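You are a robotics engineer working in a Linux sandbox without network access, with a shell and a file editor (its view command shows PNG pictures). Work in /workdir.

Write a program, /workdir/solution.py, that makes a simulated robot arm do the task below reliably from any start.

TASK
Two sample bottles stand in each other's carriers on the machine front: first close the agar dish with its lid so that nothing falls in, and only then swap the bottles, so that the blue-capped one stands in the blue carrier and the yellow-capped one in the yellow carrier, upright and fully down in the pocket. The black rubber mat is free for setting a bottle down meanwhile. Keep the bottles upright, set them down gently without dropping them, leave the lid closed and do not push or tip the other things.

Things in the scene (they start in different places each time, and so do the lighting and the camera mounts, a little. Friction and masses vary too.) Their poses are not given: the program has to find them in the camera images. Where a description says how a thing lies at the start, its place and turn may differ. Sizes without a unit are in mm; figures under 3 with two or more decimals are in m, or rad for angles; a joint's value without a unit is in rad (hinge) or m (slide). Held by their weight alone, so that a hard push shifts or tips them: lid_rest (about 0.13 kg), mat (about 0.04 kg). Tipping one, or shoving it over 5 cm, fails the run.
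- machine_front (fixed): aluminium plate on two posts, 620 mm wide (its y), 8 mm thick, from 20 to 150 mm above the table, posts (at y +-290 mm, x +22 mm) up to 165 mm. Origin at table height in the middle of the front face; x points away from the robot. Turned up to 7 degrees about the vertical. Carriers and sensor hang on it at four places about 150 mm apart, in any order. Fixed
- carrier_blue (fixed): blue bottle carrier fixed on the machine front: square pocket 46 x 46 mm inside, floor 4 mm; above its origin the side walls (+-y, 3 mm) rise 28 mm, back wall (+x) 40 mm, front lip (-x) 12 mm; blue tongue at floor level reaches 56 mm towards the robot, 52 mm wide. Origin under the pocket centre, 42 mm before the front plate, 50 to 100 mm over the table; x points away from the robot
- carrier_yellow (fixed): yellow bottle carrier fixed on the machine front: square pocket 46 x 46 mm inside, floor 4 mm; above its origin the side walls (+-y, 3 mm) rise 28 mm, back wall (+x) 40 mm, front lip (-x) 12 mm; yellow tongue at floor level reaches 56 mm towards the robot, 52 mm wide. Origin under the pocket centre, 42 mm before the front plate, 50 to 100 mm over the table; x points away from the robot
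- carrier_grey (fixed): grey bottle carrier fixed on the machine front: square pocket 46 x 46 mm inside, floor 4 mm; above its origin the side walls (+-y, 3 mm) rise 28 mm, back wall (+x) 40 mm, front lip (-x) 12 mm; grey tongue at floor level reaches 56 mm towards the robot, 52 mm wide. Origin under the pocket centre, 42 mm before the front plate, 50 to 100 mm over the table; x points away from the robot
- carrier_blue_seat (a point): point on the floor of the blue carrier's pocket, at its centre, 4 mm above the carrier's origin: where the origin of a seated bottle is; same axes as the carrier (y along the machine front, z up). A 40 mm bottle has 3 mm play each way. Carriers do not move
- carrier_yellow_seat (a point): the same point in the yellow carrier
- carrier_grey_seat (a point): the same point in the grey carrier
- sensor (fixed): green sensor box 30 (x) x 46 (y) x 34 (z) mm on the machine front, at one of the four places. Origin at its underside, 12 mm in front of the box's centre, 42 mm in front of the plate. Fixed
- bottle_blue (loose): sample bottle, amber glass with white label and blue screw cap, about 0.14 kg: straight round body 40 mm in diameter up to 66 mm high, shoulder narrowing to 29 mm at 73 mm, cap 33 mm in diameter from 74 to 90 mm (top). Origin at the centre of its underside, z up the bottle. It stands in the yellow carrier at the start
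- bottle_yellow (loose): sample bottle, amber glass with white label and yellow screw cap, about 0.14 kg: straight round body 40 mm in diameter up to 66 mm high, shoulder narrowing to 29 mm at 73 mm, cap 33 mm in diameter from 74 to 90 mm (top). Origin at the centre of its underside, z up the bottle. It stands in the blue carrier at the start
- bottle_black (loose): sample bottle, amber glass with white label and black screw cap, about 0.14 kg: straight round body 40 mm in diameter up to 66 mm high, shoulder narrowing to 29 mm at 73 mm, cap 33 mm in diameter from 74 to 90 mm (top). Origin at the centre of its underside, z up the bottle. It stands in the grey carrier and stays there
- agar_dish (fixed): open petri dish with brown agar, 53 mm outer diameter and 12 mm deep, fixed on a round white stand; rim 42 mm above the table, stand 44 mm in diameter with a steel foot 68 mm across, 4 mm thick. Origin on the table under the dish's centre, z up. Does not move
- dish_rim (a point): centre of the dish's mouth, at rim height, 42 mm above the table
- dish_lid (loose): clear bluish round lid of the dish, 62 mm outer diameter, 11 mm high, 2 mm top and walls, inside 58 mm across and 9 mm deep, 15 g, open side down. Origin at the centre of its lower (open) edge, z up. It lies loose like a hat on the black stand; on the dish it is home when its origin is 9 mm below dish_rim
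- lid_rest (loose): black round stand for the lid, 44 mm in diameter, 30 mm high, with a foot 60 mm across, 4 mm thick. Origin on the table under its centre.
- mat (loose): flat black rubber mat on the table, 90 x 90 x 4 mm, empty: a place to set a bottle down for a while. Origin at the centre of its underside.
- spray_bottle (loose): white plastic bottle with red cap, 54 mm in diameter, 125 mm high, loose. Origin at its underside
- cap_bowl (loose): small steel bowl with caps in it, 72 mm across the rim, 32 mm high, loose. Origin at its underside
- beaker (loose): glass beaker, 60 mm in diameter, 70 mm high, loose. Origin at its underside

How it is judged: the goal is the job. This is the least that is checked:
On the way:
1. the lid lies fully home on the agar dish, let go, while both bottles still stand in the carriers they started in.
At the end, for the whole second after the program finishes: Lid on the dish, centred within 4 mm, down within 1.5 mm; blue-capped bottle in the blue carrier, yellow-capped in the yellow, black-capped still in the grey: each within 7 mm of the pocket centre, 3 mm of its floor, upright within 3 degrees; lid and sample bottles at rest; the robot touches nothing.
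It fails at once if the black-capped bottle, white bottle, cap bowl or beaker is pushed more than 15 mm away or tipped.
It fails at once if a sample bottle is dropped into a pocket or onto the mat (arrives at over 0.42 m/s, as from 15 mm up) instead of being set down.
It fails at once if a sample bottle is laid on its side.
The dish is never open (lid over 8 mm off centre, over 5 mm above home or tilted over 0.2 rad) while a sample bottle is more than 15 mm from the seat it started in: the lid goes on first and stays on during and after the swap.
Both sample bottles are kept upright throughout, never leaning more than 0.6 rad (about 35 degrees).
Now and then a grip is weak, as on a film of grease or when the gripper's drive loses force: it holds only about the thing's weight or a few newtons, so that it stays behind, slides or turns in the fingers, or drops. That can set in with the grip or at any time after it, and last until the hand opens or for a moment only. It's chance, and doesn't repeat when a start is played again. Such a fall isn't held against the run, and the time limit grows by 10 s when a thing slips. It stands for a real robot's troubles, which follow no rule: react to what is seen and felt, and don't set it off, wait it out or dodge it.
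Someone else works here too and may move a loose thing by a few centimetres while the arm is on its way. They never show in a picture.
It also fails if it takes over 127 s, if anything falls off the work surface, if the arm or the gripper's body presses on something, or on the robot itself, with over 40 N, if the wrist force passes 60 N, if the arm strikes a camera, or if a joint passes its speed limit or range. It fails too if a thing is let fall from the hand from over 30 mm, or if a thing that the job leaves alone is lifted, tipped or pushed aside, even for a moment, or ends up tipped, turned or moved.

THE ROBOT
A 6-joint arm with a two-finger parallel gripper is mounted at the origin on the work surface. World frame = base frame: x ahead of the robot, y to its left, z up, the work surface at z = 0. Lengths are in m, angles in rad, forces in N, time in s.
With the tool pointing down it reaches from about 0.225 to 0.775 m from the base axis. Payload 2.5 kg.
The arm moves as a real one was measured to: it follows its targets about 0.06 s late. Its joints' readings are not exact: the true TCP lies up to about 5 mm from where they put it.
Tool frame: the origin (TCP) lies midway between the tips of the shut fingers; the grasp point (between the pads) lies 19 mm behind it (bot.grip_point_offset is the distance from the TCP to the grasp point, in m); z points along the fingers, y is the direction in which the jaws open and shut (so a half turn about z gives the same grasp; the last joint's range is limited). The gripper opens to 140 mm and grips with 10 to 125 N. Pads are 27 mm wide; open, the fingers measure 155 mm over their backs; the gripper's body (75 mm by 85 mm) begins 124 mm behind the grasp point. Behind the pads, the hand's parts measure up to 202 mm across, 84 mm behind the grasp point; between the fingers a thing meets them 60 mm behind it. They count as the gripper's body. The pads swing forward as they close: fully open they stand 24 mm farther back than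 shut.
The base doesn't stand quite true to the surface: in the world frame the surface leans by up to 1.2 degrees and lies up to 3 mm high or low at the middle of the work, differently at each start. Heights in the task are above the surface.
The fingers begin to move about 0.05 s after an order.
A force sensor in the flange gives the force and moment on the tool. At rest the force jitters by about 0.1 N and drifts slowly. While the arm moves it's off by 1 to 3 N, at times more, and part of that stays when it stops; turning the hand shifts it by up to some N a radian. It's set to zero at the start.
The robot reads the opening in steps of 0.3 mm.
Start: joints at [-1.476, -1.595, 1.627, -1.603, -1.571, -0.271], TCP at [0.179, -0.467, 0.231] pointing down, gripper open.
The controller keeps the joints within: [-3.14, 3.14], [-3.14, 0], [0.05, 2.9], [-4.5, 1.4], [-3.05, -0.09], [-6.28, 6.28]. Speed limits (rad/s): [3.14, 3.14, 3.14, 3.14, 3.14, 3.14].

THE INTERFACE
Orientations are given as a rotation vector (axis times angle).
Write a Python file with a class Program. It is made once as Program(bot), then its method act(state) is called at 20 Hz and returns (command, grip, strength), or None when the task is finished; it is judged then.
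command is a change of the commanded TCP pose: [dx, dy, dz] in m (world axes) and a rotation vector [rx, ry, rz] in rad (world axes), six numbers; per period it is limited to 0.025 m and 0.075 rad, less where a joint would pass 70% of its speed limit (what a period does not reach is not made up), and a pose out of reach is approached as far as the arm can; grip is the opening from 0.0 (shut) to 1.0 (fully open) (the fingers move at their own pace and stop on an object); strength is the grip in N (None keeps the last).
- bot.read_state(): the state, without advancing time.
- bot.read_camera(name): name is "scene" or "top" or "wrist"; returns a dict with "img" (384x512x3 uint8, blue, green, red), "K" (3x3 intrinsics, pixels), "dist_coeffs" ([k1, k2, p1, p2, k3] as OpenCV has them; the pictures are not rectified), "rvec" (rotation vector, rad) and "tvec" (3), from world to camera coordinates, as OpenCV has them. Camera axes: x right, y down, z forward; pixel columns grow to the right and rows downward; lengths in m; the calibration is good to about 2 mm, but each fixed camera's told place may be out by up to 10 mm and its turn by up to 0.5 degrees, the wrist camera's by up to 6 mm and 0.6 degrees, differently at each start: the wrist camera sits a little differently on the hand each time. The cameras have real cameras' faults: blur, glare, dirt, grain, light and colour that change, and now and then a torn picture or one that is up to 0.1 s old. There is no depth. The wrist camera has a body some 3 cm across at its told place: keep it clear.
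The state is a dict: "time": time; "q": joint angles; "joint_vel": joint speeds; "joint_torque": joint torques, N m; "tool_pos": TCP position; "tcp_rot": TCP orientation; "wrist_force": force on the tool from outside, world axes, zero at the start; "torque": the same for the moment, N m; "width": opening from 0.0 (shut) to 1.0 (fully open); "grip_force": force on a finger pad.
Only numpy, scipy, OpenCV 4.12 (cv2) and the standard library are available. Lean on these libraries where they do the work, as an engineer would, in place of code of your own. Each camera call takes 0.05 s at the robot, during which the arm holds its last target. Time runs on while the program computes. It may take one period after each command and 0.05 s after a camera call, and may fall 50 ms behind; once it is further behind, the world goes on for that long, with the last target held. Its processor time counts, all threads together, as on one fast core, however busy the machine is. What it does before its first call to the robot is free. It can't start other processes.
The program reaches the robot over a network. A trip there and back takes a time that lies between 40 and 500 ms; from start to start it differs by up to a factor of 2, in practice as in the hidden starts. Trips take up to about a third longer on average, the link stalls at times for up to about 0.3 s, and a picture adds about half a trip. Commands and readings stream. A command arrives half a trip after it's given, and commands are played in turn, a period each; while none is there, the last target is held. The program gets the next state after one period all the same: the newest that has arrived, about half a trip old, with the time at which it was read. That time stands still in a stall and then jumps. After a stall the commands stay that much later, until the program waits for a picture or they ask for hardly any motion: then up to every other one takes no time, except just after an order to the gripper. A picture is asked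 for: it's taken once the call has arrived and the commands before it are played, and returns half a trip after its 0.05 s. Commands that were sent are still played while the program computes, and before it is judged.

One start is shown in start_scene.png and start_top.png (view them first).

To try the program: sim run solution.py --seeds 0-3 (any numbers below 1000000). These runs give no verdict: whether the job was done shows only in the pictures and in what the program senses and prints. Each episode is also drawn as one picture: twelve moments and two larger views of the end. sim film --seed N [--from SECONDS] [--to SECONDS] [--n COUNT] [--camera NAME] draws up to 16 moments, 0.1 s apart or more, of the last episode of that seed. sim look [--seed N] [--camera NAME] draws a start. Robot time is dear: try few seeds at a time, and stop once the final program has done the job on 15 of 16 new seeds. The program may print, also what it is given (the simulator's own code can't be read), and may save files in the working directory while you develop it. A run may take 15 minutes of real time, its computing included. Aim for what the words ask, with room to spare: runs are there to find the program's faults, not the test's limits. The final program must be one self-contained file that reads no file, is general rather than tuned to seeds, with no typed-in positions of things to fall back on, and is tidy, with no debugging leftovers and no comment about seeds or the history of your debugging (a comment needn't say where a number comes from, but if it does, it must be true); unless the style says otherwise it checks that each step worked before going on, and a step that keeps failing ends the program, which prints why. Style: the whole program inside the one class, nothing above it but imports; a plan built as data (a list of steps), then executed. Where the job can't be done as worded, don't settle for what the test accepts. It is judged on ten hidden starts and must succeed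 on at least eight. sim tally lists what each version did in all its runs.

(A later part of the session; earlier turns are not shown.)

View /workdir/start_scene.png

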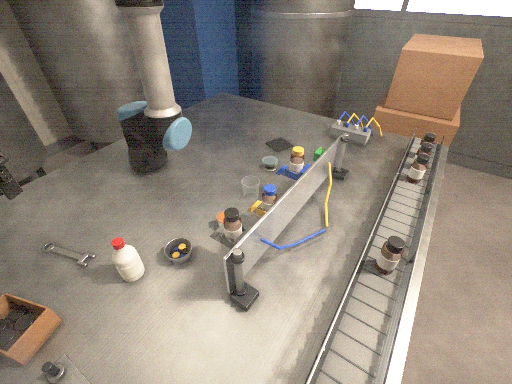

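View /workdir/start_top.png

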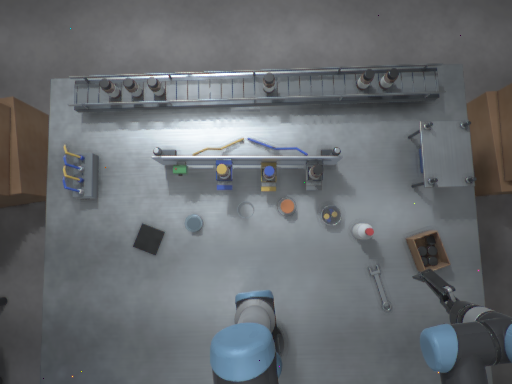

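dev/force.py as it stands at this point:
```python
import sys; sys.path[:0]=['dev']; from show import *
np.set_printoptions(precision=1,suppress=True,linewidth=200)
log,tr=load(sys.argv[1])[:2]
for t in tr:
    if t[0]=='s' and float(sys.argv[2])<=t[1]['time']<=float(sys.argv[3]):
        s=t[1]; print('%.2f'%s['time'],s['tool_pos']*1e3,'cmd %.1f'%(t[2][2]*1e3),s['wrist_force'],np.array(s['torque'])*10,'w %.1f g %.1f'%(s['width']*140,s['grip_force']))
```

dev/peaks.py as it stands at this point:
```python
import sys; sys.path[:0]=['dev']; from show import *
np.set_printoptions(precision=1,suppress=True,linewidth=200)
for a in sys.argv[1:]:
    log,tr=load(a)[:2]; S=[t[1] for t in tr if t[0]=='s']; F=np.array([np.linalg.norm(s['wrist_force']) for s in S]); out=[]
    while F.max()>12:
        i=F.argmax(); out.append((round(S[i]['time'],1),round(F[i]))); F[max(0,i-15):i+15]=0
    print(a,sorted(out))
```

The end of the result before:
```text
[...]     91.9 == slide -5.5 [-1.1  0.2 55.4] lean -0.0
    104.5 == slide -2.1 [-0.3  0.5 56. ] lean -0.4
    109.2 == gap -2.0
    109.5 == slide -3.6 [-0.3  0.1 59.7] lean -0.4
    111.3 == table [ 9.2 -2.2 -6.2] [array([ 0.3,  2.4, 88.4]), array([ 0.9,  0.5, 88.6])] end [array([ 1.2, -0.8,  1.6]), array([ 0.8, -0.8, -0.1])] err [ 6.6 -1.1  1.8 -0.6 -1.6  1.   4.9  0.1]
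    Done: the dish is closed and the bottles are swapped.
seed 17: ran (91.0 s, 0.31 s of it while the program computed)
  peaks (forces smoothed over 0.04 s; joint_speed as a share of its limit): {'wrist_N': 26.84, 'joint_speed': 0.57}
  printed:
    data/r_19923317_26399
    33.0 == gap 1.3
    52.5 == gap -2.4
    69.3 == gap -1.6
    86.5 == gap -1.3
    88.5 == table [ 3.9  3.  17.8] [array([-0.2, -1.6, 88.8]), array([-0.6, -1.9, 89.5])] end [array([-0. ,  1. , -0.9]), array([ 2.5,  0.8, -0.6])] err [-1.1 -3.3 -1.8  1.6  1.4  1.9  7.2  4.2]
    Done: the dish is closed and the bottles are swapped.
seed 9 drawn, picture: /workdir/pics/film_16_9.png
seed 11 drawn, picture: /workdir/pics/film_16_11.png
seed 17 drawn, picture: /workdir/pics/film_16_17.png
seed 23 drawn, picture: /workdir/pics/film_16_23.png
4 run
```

```bash
cd /workdir; python3 dev/force.py 26394 87.3 89.6|awk 'NR%2'; echo;  python3 dev/force.py 26400 30.8 33.6 |awk 'NR%2'; echo; python3 dev/force.py 26400 43.7 45.2|awk 'NR%2'; echo; python3 dev/force.py 26400 47.5 49.5|awk 'NR%2'; python3 dev/peaks.py 26394 26400 26401 26399;  grep -v -e '->' data/r_19923318_26400.txt | sed -n '20,200p'; python3 dev/show.py 26400 13 62
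```

View /workdir/m.png

```text
87.31 [642.3 233.3 128. ] cmd 125.8 [-4.1 -1.2 -1.6] [ 0.2 -0.5 -0.7] w 38.9 g 13.7
87.41 [642.3 233.3 127.5] cmd 125.3 [-4.  -1.4 -1.3] [ 0.1 -0.4 -0.6] w 38.9 g 13.7
87.50 [642.3 233.3 127. ] cmd 124.8 [-4.3 -1.4 -1.7] [ 0.1 -0.5 -0.7] w 38.9 g 13.7
87.62 [642.4 233.3 126.7] cmd 124.3 [-5.5 -1.8  0.6] [ 0.4 -0.  -0.9] w 38.9 g 14.0
87.72 [642.4 233.3 126.2] cmd 123.8 [-4.  -1.8  1. ] [ 0.4 -0.3 -0.9] w 38.9 g 14.2
87.81 [642.4 233.3 125.8] cmd 123.3 [-4.  -1.7  0.6] [ 0.5 -0.3 -0.7] w 38.9 g 14.3
87.92 [642.4 233.3 125.3] cmd 122.8 [-4.2 -1.2  0.5] [ 0.5 -0.3 -0.8] w 38.9 g 14.5
87.97 [642.4 233.3 125. ] cmd 122.5 [-4.3 -2.1  1.2] [ 0.5 -0.3 -0.9] w 38.9 g 14.6
88.12 [642.4 233.3 124.2] cmd 122.0 [-4.9 -2.2  0.7] [ 0.5 -0.4 -0.9] w 38.9 g 14.9
88.22 [642.4 233.3 123.8] cmd 121.5 [-5.  -1.9  1.1] [ 0.6 -0.4 -1. ] w 38.9 g 15.1
88.30 [642.4 233.3 123.4] cmd 121.0 [-5.2 -1.8  1.5] [ 0.8 -0.6 -0.9] w 38.9 g 15.2
88.39 [642.4 233.3 122.9] cmd 120.5 [-4.4 -2.4  2.4] [ 0.7 -0.6 -1. ] w 38.9 g 15.4
88.52 [642.4 233.3 122.3] cmd 120.0 [-4.4 -1.9  1.9] [ 0.8 -0.5 -0.9] w 38.9 g 15.6
88.61 [642.4 233.4 121.8] cmd 119.5 [-4.5 -1.4  1.6] [ 0.8 -0.4 -0.8] w 38.9 g 15.8
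88.72 [642.4 233.3 121.3] cmd 119.0 [-4.5 -1.6  1.9] [ 0.8 -0.4 -0.9] w 38.9 g 16.0
88.81 [642.4 233.3 120.8] cmd 118.9 [-4.2 -1.4  1.7] [ 0.8 -0.4 -0.7] w 38.9 g 16.2
88.90 [642.4 233.3 120.4] cmd 118.9 [-4.4 -1.4  2.2] [ 0.8 -0.5 -0.8] w 38.9 g 16.3
89.01 [642.4 233.3 119.8] cmd 118.9 [-4.5 -1.4  1.7] [ 1.  -0.4 -0.8] w 38.9 g 16.5
89.12 [642.4 233.4 119.3] cmd 118.9 [-4.2 -1.6  1.7] [ 1.  -0.6 -0.8] w 38.9 g 16.8
89.22 [642.4 233.4 119.1] cmd 119.1 [-4.7 -1.7  1.6] [ 1.  -0.4 -0.8] w 38.9 g 16.8
89.32 [642.4 233.4 119.1] cmd 119.1 [-4.4 -1.5  1.3] [ 1.1 -0.2 -0.8] w 38.9 g 16.8
89.41 [642.4 233.4 119.1] cmd 119.1 [-4.3 -1.8  1.6] [ 0.9 -0.3 -0.9] w 38.9 g 16.8

30.82 [482.4  62.6  36.1] cmd 35.2 [-6.7 -6.   0.6] [-0.2 -0.5 -1.8] w 60.8 g 8.4
30.90 [482.4  62.6  36.2] cmd 34.7 [-7.1 -5.9  0.9] [-0.2 -0.5 -1.8] w 60.8 g 8.4
30.99 [482.4  62.5  36.1] cmd 34.2 [-6.8 -6.3  1.4] [-0.2 -0.4 -1.7] w 60.8 g 8.4
31.11 [482.4  62.6  35.8] cmd 33.7 [-6.9 -5.8  0.6] [-0.2 -0.4 -1.7] w 60.8 g 8.4
31.17 [482.4  62.5  35.5] cmd 33.2 [-6.8 -5.9  0.5] [ 0.1 -0.6 -1.7] w 60.8 g 8.4
31.32 [482.4  62.6  34.7] cmd 32.7 [-6.7 -5.7  0.2] [ 0.1 -0.6 -1.8] w 60.8 g 8.4
31.39 [482.5  62.5  34.4] cmd 32.2 [-7.1 -5.9  0.8] [ 0.2 -0.1 -1.9] w 60.8 g 8.4
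31.52 [482.5  62.5  33.8] cmd 31.7 [-6.8 -5.9  0.6] [ 0.1 -0.6 -1.8] w 60.8 g 8.5
31.57 [482.5  62.5  33.5] cmd 31.2 [-6.8 -6.1  0.8] [ 0.2 -0.4 -1.8] w 60.8 g 8.5
31.71 [482.5  62.6  32.8] cmd 30.7 [-6.8 -6.1  0.3] [ 0.4 -0.5 -1.8] w 60.8 g 8.5
31.81 [482.5  62.5  32.3] cmd 30.2 [-6.9 -6.3  0.7] [ 0.5 -0.5 -1.8] w 60.8 g 8.5
31.89 [482.5  62.5  31.9] cmd 29.7 [-6.6 -6.5  0.9] [ 0.5 -0.5 -1.6] w 60.8 g 8.4
31.98 [482.5  62.6  31.5] cmd 29.2 [-6.5 -6.   0.6] [ 0.6 -0.6 -1.7] w 60.8 g 8.4
32.12 [482.5  62.5  30.8] cmd 28.7 [-6.8 -6.   0.7] [ 0.6 -0.5 -1.7] w 60.8 g 8.4
32.17 [482.5  62.5  30.5] cmd 28.2 [-7.1 -6.   1.2] [ 0.7 -0.5 -1.9] w 60.8 g 8.4
32.31 [482.5  62.6  29.8] cmd 27.7 [-7.3 -5.6  0.5] [ 0.7 -0.6 -2. ] w 60.8 g 8.4
32.41 [482.5  62.6  29.3] cmd 27.2 [-7.5 -5.8  0.4] [ 0.7 -0.6 -2. ] w 60.8 g 8.4
32.47 [482.5  62.6  29. ] cmd 26.7 [-7.  -5.4  1. ] [ 0.6 -0.6 -1.9] w 60.8 g 8.4
32.62 [482.5  62.6  28.3] cmd 26.2 [-7.9 -6.3  1.2] [ 0.5 -0.6 -2.3] w 60.8 g 8.4
32.69 [482.5  62.6  27.9] cmd 25.7 [-7.7 -6.1  1.1] [ 0.6 -0.7 -2.1] w 60.8 g 8.4
32.80 [482.5  62.6  27.4] cmd 25.2 [-7.4 -5.8  1.1] [ 0.8 -0.7 -2. ] w 60.8 g 8.4
32.91 [482.5  62.6  26.9] cmd 25.2 [-7.6 -6.3  0.7] [ 0.7 -0.7 -2.1] w 60.8 g 8.4
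33.02 [482.5  62.6  26.3] cmd 25.2 [-7.4 -6.   0.9] [ 0.7 -0.7 -2. ] w 60.8 g 8.4
33.11 [482.5  62.6  25.9] cmd 25.2 [-7.  -6.4  0.7] [ 0.7 -0.6 -1.8] w 60.8 g 8.4
33.19 [482.5  62.6  25.4] cmd 25.4 [-6.9 -6.   0.4] [ 0.8 -0.7 -1.7] w 60.8 g 8.4
33.29 [482.5  62.6  25.2] cmd 25.4 [-6.8 -6.1  0.8] [ 0.6 -0.5 -1.7] w 60.8 g 8.4
33.39 [482.5  62.6  25.2] cmd 25.4 [-6.8 -5.5  0.4] [ 0.6 -0.4 -1.7] w 60.8 g 8.4
33.51 [482.5  62.6  25.2] cmd 25.4 [-6.5 -5.7  0.7] [ 0.6 -0.5 -1.8] w 60.8 g 8.4

43.70 [571.4  -7.7 115.6] cmd 116.1 [-7.  -6.2  1.6] [-0.4 -0.9 -2. ] w 39.5 g 12.5
44.27 [571.3  -7.7 115.6] cmd 120.9 [-6.9 -6.5  1.5] [-0.4 -0.8 -2. ] w 39.5 g 12.5
44.33 [571.4  -7.7 115.6] cmd 129.6 [-6.7 -6.8  1.7] [-0.4 -0.8 -2. ] w 39.5 g 12.5
44.47 [571.4  -7.7 115.6] cmd 140.4 [-7.  -6.5  1.4] [-0.4 -0.8 -2. ] w 39.5 g 12.5
44.57 [571.1  -7.7 115.9] cmd 151.3 [-7.3 -5.9 -2. ] [ 0.3 -0.6 -2. ] w 39.5 g 12.2
44.62 [571.   -7.6 117.3] cmd 160.0 [-6.3 -5.3 -3.4] [ 0.3 -0.6 -1.9] w 39.5 g 12.2
44.75 [571.   -7.6 126.4] cmd 164.8 [-6.  -6.7 -2.3] [ 0.4 -0.5 -1.8] w 39.5 g 12.2
44.83 [571.1  -7.6 134. ] cmd 165.4 [-5.4 -7.  -2.5] [ 0.4 -0.7 -1.7] w 39.5 g 12.2
44.98 [571.2  -7.7 150.5] cmd 165.4 [-5.9 -6.2  0.1] [-0.1 -0.5 -2. ] w 39.5 g 12.2
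45.08 [571.3  -7.7 160. ] cmd 165.4 [-6.8 -5.6 -1.8] [ 0.3 -0.6 -1.8] w 39.5 g 12.2

47.55 [568.7  -8.7 124.5] cmd 122.5 [-6.1 -5.5 -0.6] [-0.2 -0.5 -1.9] w 39.5 g 12.2
47.67 [568.7  -8.7 123.9] cmd 122.0 [-6.2 -5.6 -0.6] [-0.1 -0.4 -1.8] w 39.5 g 12.2
47.73 [568.7  -8.7 123.6] cmd 121.5 [-5.9 -5.9 -0.2] [-0.2 -0.5 -1.7] w 39.5 g 12.2
47.83 [568.7  -8.7 123.1] cmd 121.0 [-5.8 -5.3 -0. ] [-0.2 -0.4 -1.7] w 39.5 g 12.2
47.96 [568.7  -8.7 122.5] cmd 120.5 [-5.7 -5.4 -0.5] [-0.3 -0.5 -1.8] w 39.5 g 12.2
48.04 [568.7  -8.7 122.1] cmd 120.0 [-5.7 -5.  -0.6] [-0.2 -0.4 -1.8] w 39.5 g 12.2
48.12 [568.7  -8.7 121.7] cmd 119.5 [-5.3 -5.4 -0.3] [-0.2 -0.3 -1.5] w 39.5 g 12.2
48.23 [568.7  -8.7 121.2] cmd 119.0 [-5.3 -6.1 -0.6] [-0.  -0.4 -1.3] w 39.5 g 12.2
48.34 [568.7  -8.7 120.6] cmd 118.5 [-5.4 -6.4 -0.7] [ 0.1 -0.5 -1.5] w 39.5 g 12.2
48.45 [568.7  -8.7 120.1] cmd 118.0 [-5.3 -6.1 -1.2] [ 0.2 -0.6 -1.6] w 39.5 g 12.2
48.55 [568.7  -8.7 119.6] cmd 117.5 [-4.9 -6.  -1.3] [ 0.1 -0.5 -1.4] w 39.5 g 12.2
48.67 [568.7  -8.7 119. ] cmd 117.0 [-5.1 -6.3 -1.2] [ 0.2 -0.5 -1.2] w 39.5 g 12.2
48.70 [568.7  -8.7 118.8] cmd 116.5 [-5.3 -6.1 -0.9] [ 0.1 -0.5 -1.4] w 39.5 g 12.2
48.87 [568.7  -8.7 118. ] cmd 116.0 [-5.  -5.1 -0.8] [ 0.1 -0.4 -1.4] w 39.5 g 12.2
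48.97 [568.7  -8.7 117.5] cmd 115.6 [-5.4 -5.6  0.1] [-0.1 -0.4 -1.4] w 39.5 g 12.2
49.06 [568.7  -8.7 117.1] cmd 115.6 [-5.7 -5.9 -0. ] [-0.2 -0.5 -1.6] w 39.5 g 12.2
49.17 [568.7  -8.7 116.5] cmd 115.6 [-6.4 -5.9 -0.3] [-0.4 -0.4 -1.8] w 39.5 g 12.2
49.27 [568.7  -8.7 116. ] cmd 116.0 [-6.  -5.6  0.4] [-0.2 -0.5 -1.8] w 39.5 g 12.2
49.36 [568.7  -8.7 115.6] cmd 116.0 [-6.1 -5.6  0.8] [ 0.4 -0.2 -1.8] w 39.5 g 12.4
49.44 [568.8  -8.7 115.6] cmd 116.0 [-6.  -6.3  1. ] [ 0.1  0.2 -1.7] w 39.5 g 12.3
26394 [(55.8, 34), (71.9, 15)]
26400 [(37.5, 13), (54.1, 16), (59.1, 20), (74.7, 28), (84.6, 12), (91.9, 18), (95.1, 12), (109.5, 17)]
26401 [(52.1, 26), (67.3, 17), (82.6, 17)]
26399 [(33.2, 24), (52.7, 28), (69.5, 16), (86.7, 14)]
18.4 == close the dish
20.2   outline 13 lid [ 2.4 -5.1  0. ] str 0.06 sup 0.97 gr 0.72 rms 0.41
21.5   outline 14 lid [0.2 3.8 0. ] str 0.06 sup 1.00 gr 1.02 rms 0.25
21.5   beaker [548.  -56.9  70. ] 0.47
21.5   way_in lid 0 [-2.3  0.2  0. ]
23.5   outline 15 lid [0.5 0.2 0. ] str 0.05 sup 0.97 gr -0.09 rms 0.29
25.2   fingers (0.0, 10.0) 60.8 [-6.4 -6.4  1.6] 10.0
26.5   outline 16 lid [-0.2 -0.6  0. ] str 0.04 sup 0.95 gr 0.57 rms 0.28
26.5   way_in dish -5 [0. 0. 0.]
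29.8   lower start
33.3 == gap -6.8
33.8   fingers (0.078,) 78.1 [-6.6 -5.6  0.4] 0.0
35.4   outline 17 lid [ 0.1 -0.2  0. ] str 0.05 sup 1.00 gr 0.87 rms 0.16
35.4 == measure the mat
37.9   outline 18 mat [-0.4 -2.5  0. ] str 0.95 sup 1.00 gr -0.24 rms 0.17
39.2   outline 19 mat [0.1 2.6 0. ] str 0.94 sup 1.00 gr -0.34 rms 0.11
39.2   beaker [ 391.8 -227.9   70. ] 0.22
39.2 == put the blue bottle on the mat
39.2   way_in blue cap 0 [0. 0. 0.]
41.4   outline 20 blue cap [-0.2  0.1  0. ] str 0.91 sup 1.00 gr -0.01 rms 0.11
43.7   fingers (0.0, 12.0) 39.5 [-7.  -6.2  1.6] 12.5
43.7   outline 21 blue cap [-2.3 -0.2  0. ] str 0.29 sup 0.82 gr -0.18 rms 0.32
45.1   outline 22 blue cap [ 3.3 -0.5  0. ] str 0.28 sup 0.51 gr -0.21 rms 0.19
45.1 == slide 7.2 [-2.3  0.1 47.8] lean 0.0
46.4   lower start
49.3 == gap -6.6
49.5   outline 23 blue cap [-2.8  0.5  0. ] str 0.13 sup 0.56 gr 0.95 rms 0.31
49.5 == slide -6.0 [-2.3 -0.1 53.8] lean 0.0
50.6   fingers (0.062,) 61.9 [-5.9 -5.9  0.5] 0.0
51.3   outline 24 blue cap [ 1.9 -1.   0. ] str 0.92 sup 1.00 gr -0.10 rms 0.14
51.3 == put the blue bottle on the mat
51.3   way_in blue cap 0 [0. 0. 0.]
52.1   outline 25 blue cap [ 0.  -0.1  0. ] str 0.91 sup 1.00 gr -0.18 rms 0.09
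54.2   fingers (0.0, 12.0) 39.5 [-5.9 -6.4  0.6] 12.4
54.2   outline 26 blue cap [-0.5 -0.1  0. ] str 0.14 sup 0.59 gr 0.08 rms 0.21
55.7   outline 27 blue cap [ 4.1 -0.8  0. ] str 0.32 sup 0.60 gr -0.83 rms 0.07
55.7 == slide 9.4 [-0.5  0.1 45.6] lean 0.0
57.0   lower start
58.9 == gap -1.5
59.1   outline 28 blue cap [-0.6  0.   0. ] str 0.19 sup 0.74 gr 0.21 rms 0.10
59.1    slide -1.4 [-0.5 -0.1 47. ] lean 0.0
60.2   fingers (0.062,) 61.9 [-6.6 -6.5  0.3] 0.0
60.8   outline 29 blue cap [ 1.1 -1.4  0. ] str 0.90 sup 1.00 gr -0.09 rms 0.10
60.8 == put the blue bottle on the mat
60.8   way_in blue cap 0 [0. 0. 0.]
61.7   outline 30 blue cap [ 0.  -0.1  0. ] str 0.91 sup 1.00 gr -0.17 rms 0.10
63.8   fingers (0.0, 12.0) 38.9 [-7.  -6.1  1.3] 13.6
63.8   outline 31 blue cap [-1.1 -0.3  0. ] str 0.28 sup 0.77 gr -0.09 rms 0.12
65.3   outline 32 blue cap [ 1.6 -0.3  0. ] str 0.35 sup 0.56 gr -0.27 rms 0.15
65.3 == slide 3.5 [-1.1 -0.3 51.5] lean 0.0
67.9   outline 33 blue cap [0.6 0.3 0. ] str 0.43 sup 0.67 gr -0.18 rms 0.13
67.9    slide 1.4 [-1.1  0.2 50.1] lean 0.0
67.9   outline 33 mat [0. 0. 0.] str 0.82 sup 1.00 gr -1.15 rms 0.18
67.9   way_in mat 0 [0. 0. 0.]
70.2   outline 34 blue cap [-0.1 -0.1  0. ] str 0.57 sup 0.79 gr -0.18 rms 0.13
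70.2    slide -0.2 [-1.1  0.  50.3] lean 0.0
70.2   outline 34 mat [0.6 0.1 0. ] str 0.71 sup 0.67 gr -1.20 rms 0.14
71.4   lower start
74.4 == gap -4.2
74.7   outline 35 blue cap [-0.4  0.4  0. ] str 0.54 sup 0.77 gr 0.01 rms 0.16
74.7    slide -0.9 [-1.1  0.3 51.2] lean 0.0
75.7   fingers (0.062,) 61.9 [-7.2 -5.9 -0.4] 0.0
76.3   outline 36 blue cap [ 0.4 -1.   0. ] str 0.84 sup 1.00 gr 0.12 rms 0.24
76.3 == put the yellow bottle in its carrier
76.3   way_in yellow cap 0 [0. 0. 0.]
79.9   outline 37 yellow cap [-0.6  0.1  0. ] str 0.71 sup 1.00 gr 0.18 rms 0.09
82.1   fingers (0.0, 12.0) 39.2 [-6.5 -5.8  0.6] 12.6
82.1   outline 38 yellow cap [-1.1  0.2  0. ] str 0.36 sup 1.00 gr -0.07 rms 0.19
83.5   outline 39 yellow cap [ 1.3 -0.1  0. ] str 0.58 sup 0.82 gr -0.35 rms 0.37
83.5 == slide 2.8 [-1.1  0.4 52.2] lean -0.0
83.5   way_in yellow tongue 0 [0. 0. 0.]
86.2   outline 40 yellow cap [ 1.  -0.1  0. ] str 0.39 sup 0.72 gr -0.29 rms 0.15
86.2 == slide 2.2 [-1.1  0.6 50. ] lean -0.0
86.2   outline 40 yellow tongue [0.3 0.2 0. ] str 0.66 sup 0.97 gr 0.21 rms 0.22
87.3   lower start
91.6 == gap -5.5
91.9   outline 41 yellow cap [-2.6  0.3  0. ] str 0.20 sup 0.73 gr 0.29 rms 0.28
91.9 == slide -5.5 [-1.1  0.2 55.4] lean -0.0
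93.0   fingers (0.062,) 61.9 [-5.8 -6.2  0.2] 0.0
93.7   outline 42 yellow cap [-0.9  0.   0. ] str 0.49 sup 0.97 gr -1.22 rms 0.35
93.7 == put the blue bottle in its carrier
93.7   way_in blue cap 0 [0. 0. 0.]
96.7   outline 43 blue cap [-0.  0.  0.] str 0.84 sup 0.98 gr 0.08 rms 0.20
99.0   fingers (0.0, 12.0) 38.9 [-6.3 -4.8  1.3] 14.7
99.0   outline 44 blue cap [-0.3  0.7  0. ] str 0.52 sup 0.72 gr -0.11 rms 0.14
100.4   outline 45 blue cap [0.5 0.1 0. ] str 0.28 sup 0.51 gr -0.22 rms 0.22
100.4    slide 1.1 [-0.3  0.9 53.9] lean -0.4
100.4   way_in blue tongue 0 [0. 0. 0.]
104.5   outline 46 blue cap [-1.  -0.2  0. ] str 0.64 sup 0.97 gr -0.08 rms 0.13
104.5 == slide -2.1 [-0.3  0.5 56. ] lean -0.4
104.5   outline 46 blue tongue [ 0.2 -0.1  0. ] str 0.83 sup 1.00 gr -0.04 rms 0.11
105.6   lower start
109.2 == gap -2.0
109.5   outline 47 blue cap [-1.7  0.1  0. ] str 0.22 sup 0.48 gr 0.12 rms 0.51
109.5 == slide -3.6 [-0.3  0.1 59.7] lean -0.4
110.6   fingers (0.062,) 61.9 [-6.6 -6.1 -0.4] 0.0
111.3   outline 48 blue cap None str 0.03 sup 0.00 gr 0.00 rms 0.00
111.3   outline 49 blue cap [-1.  0.  0.] str 0.46 sup 0.83 gr 0.18 rms 0.40
111.3 == withdraw
111.3 == table [ 9.2 -2.2 -6.2] [array([ 0.3,  2.4, 88.4]), array([ 0.9,  0.5, 88.6])] end [array([ 1.2, -0.8,  1.6]), array([ 0.8, -0.8, -0.1])] err [ 6.6 -1.1  1.8 -0.6 -1.6  1.   4.9  0.1]
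```

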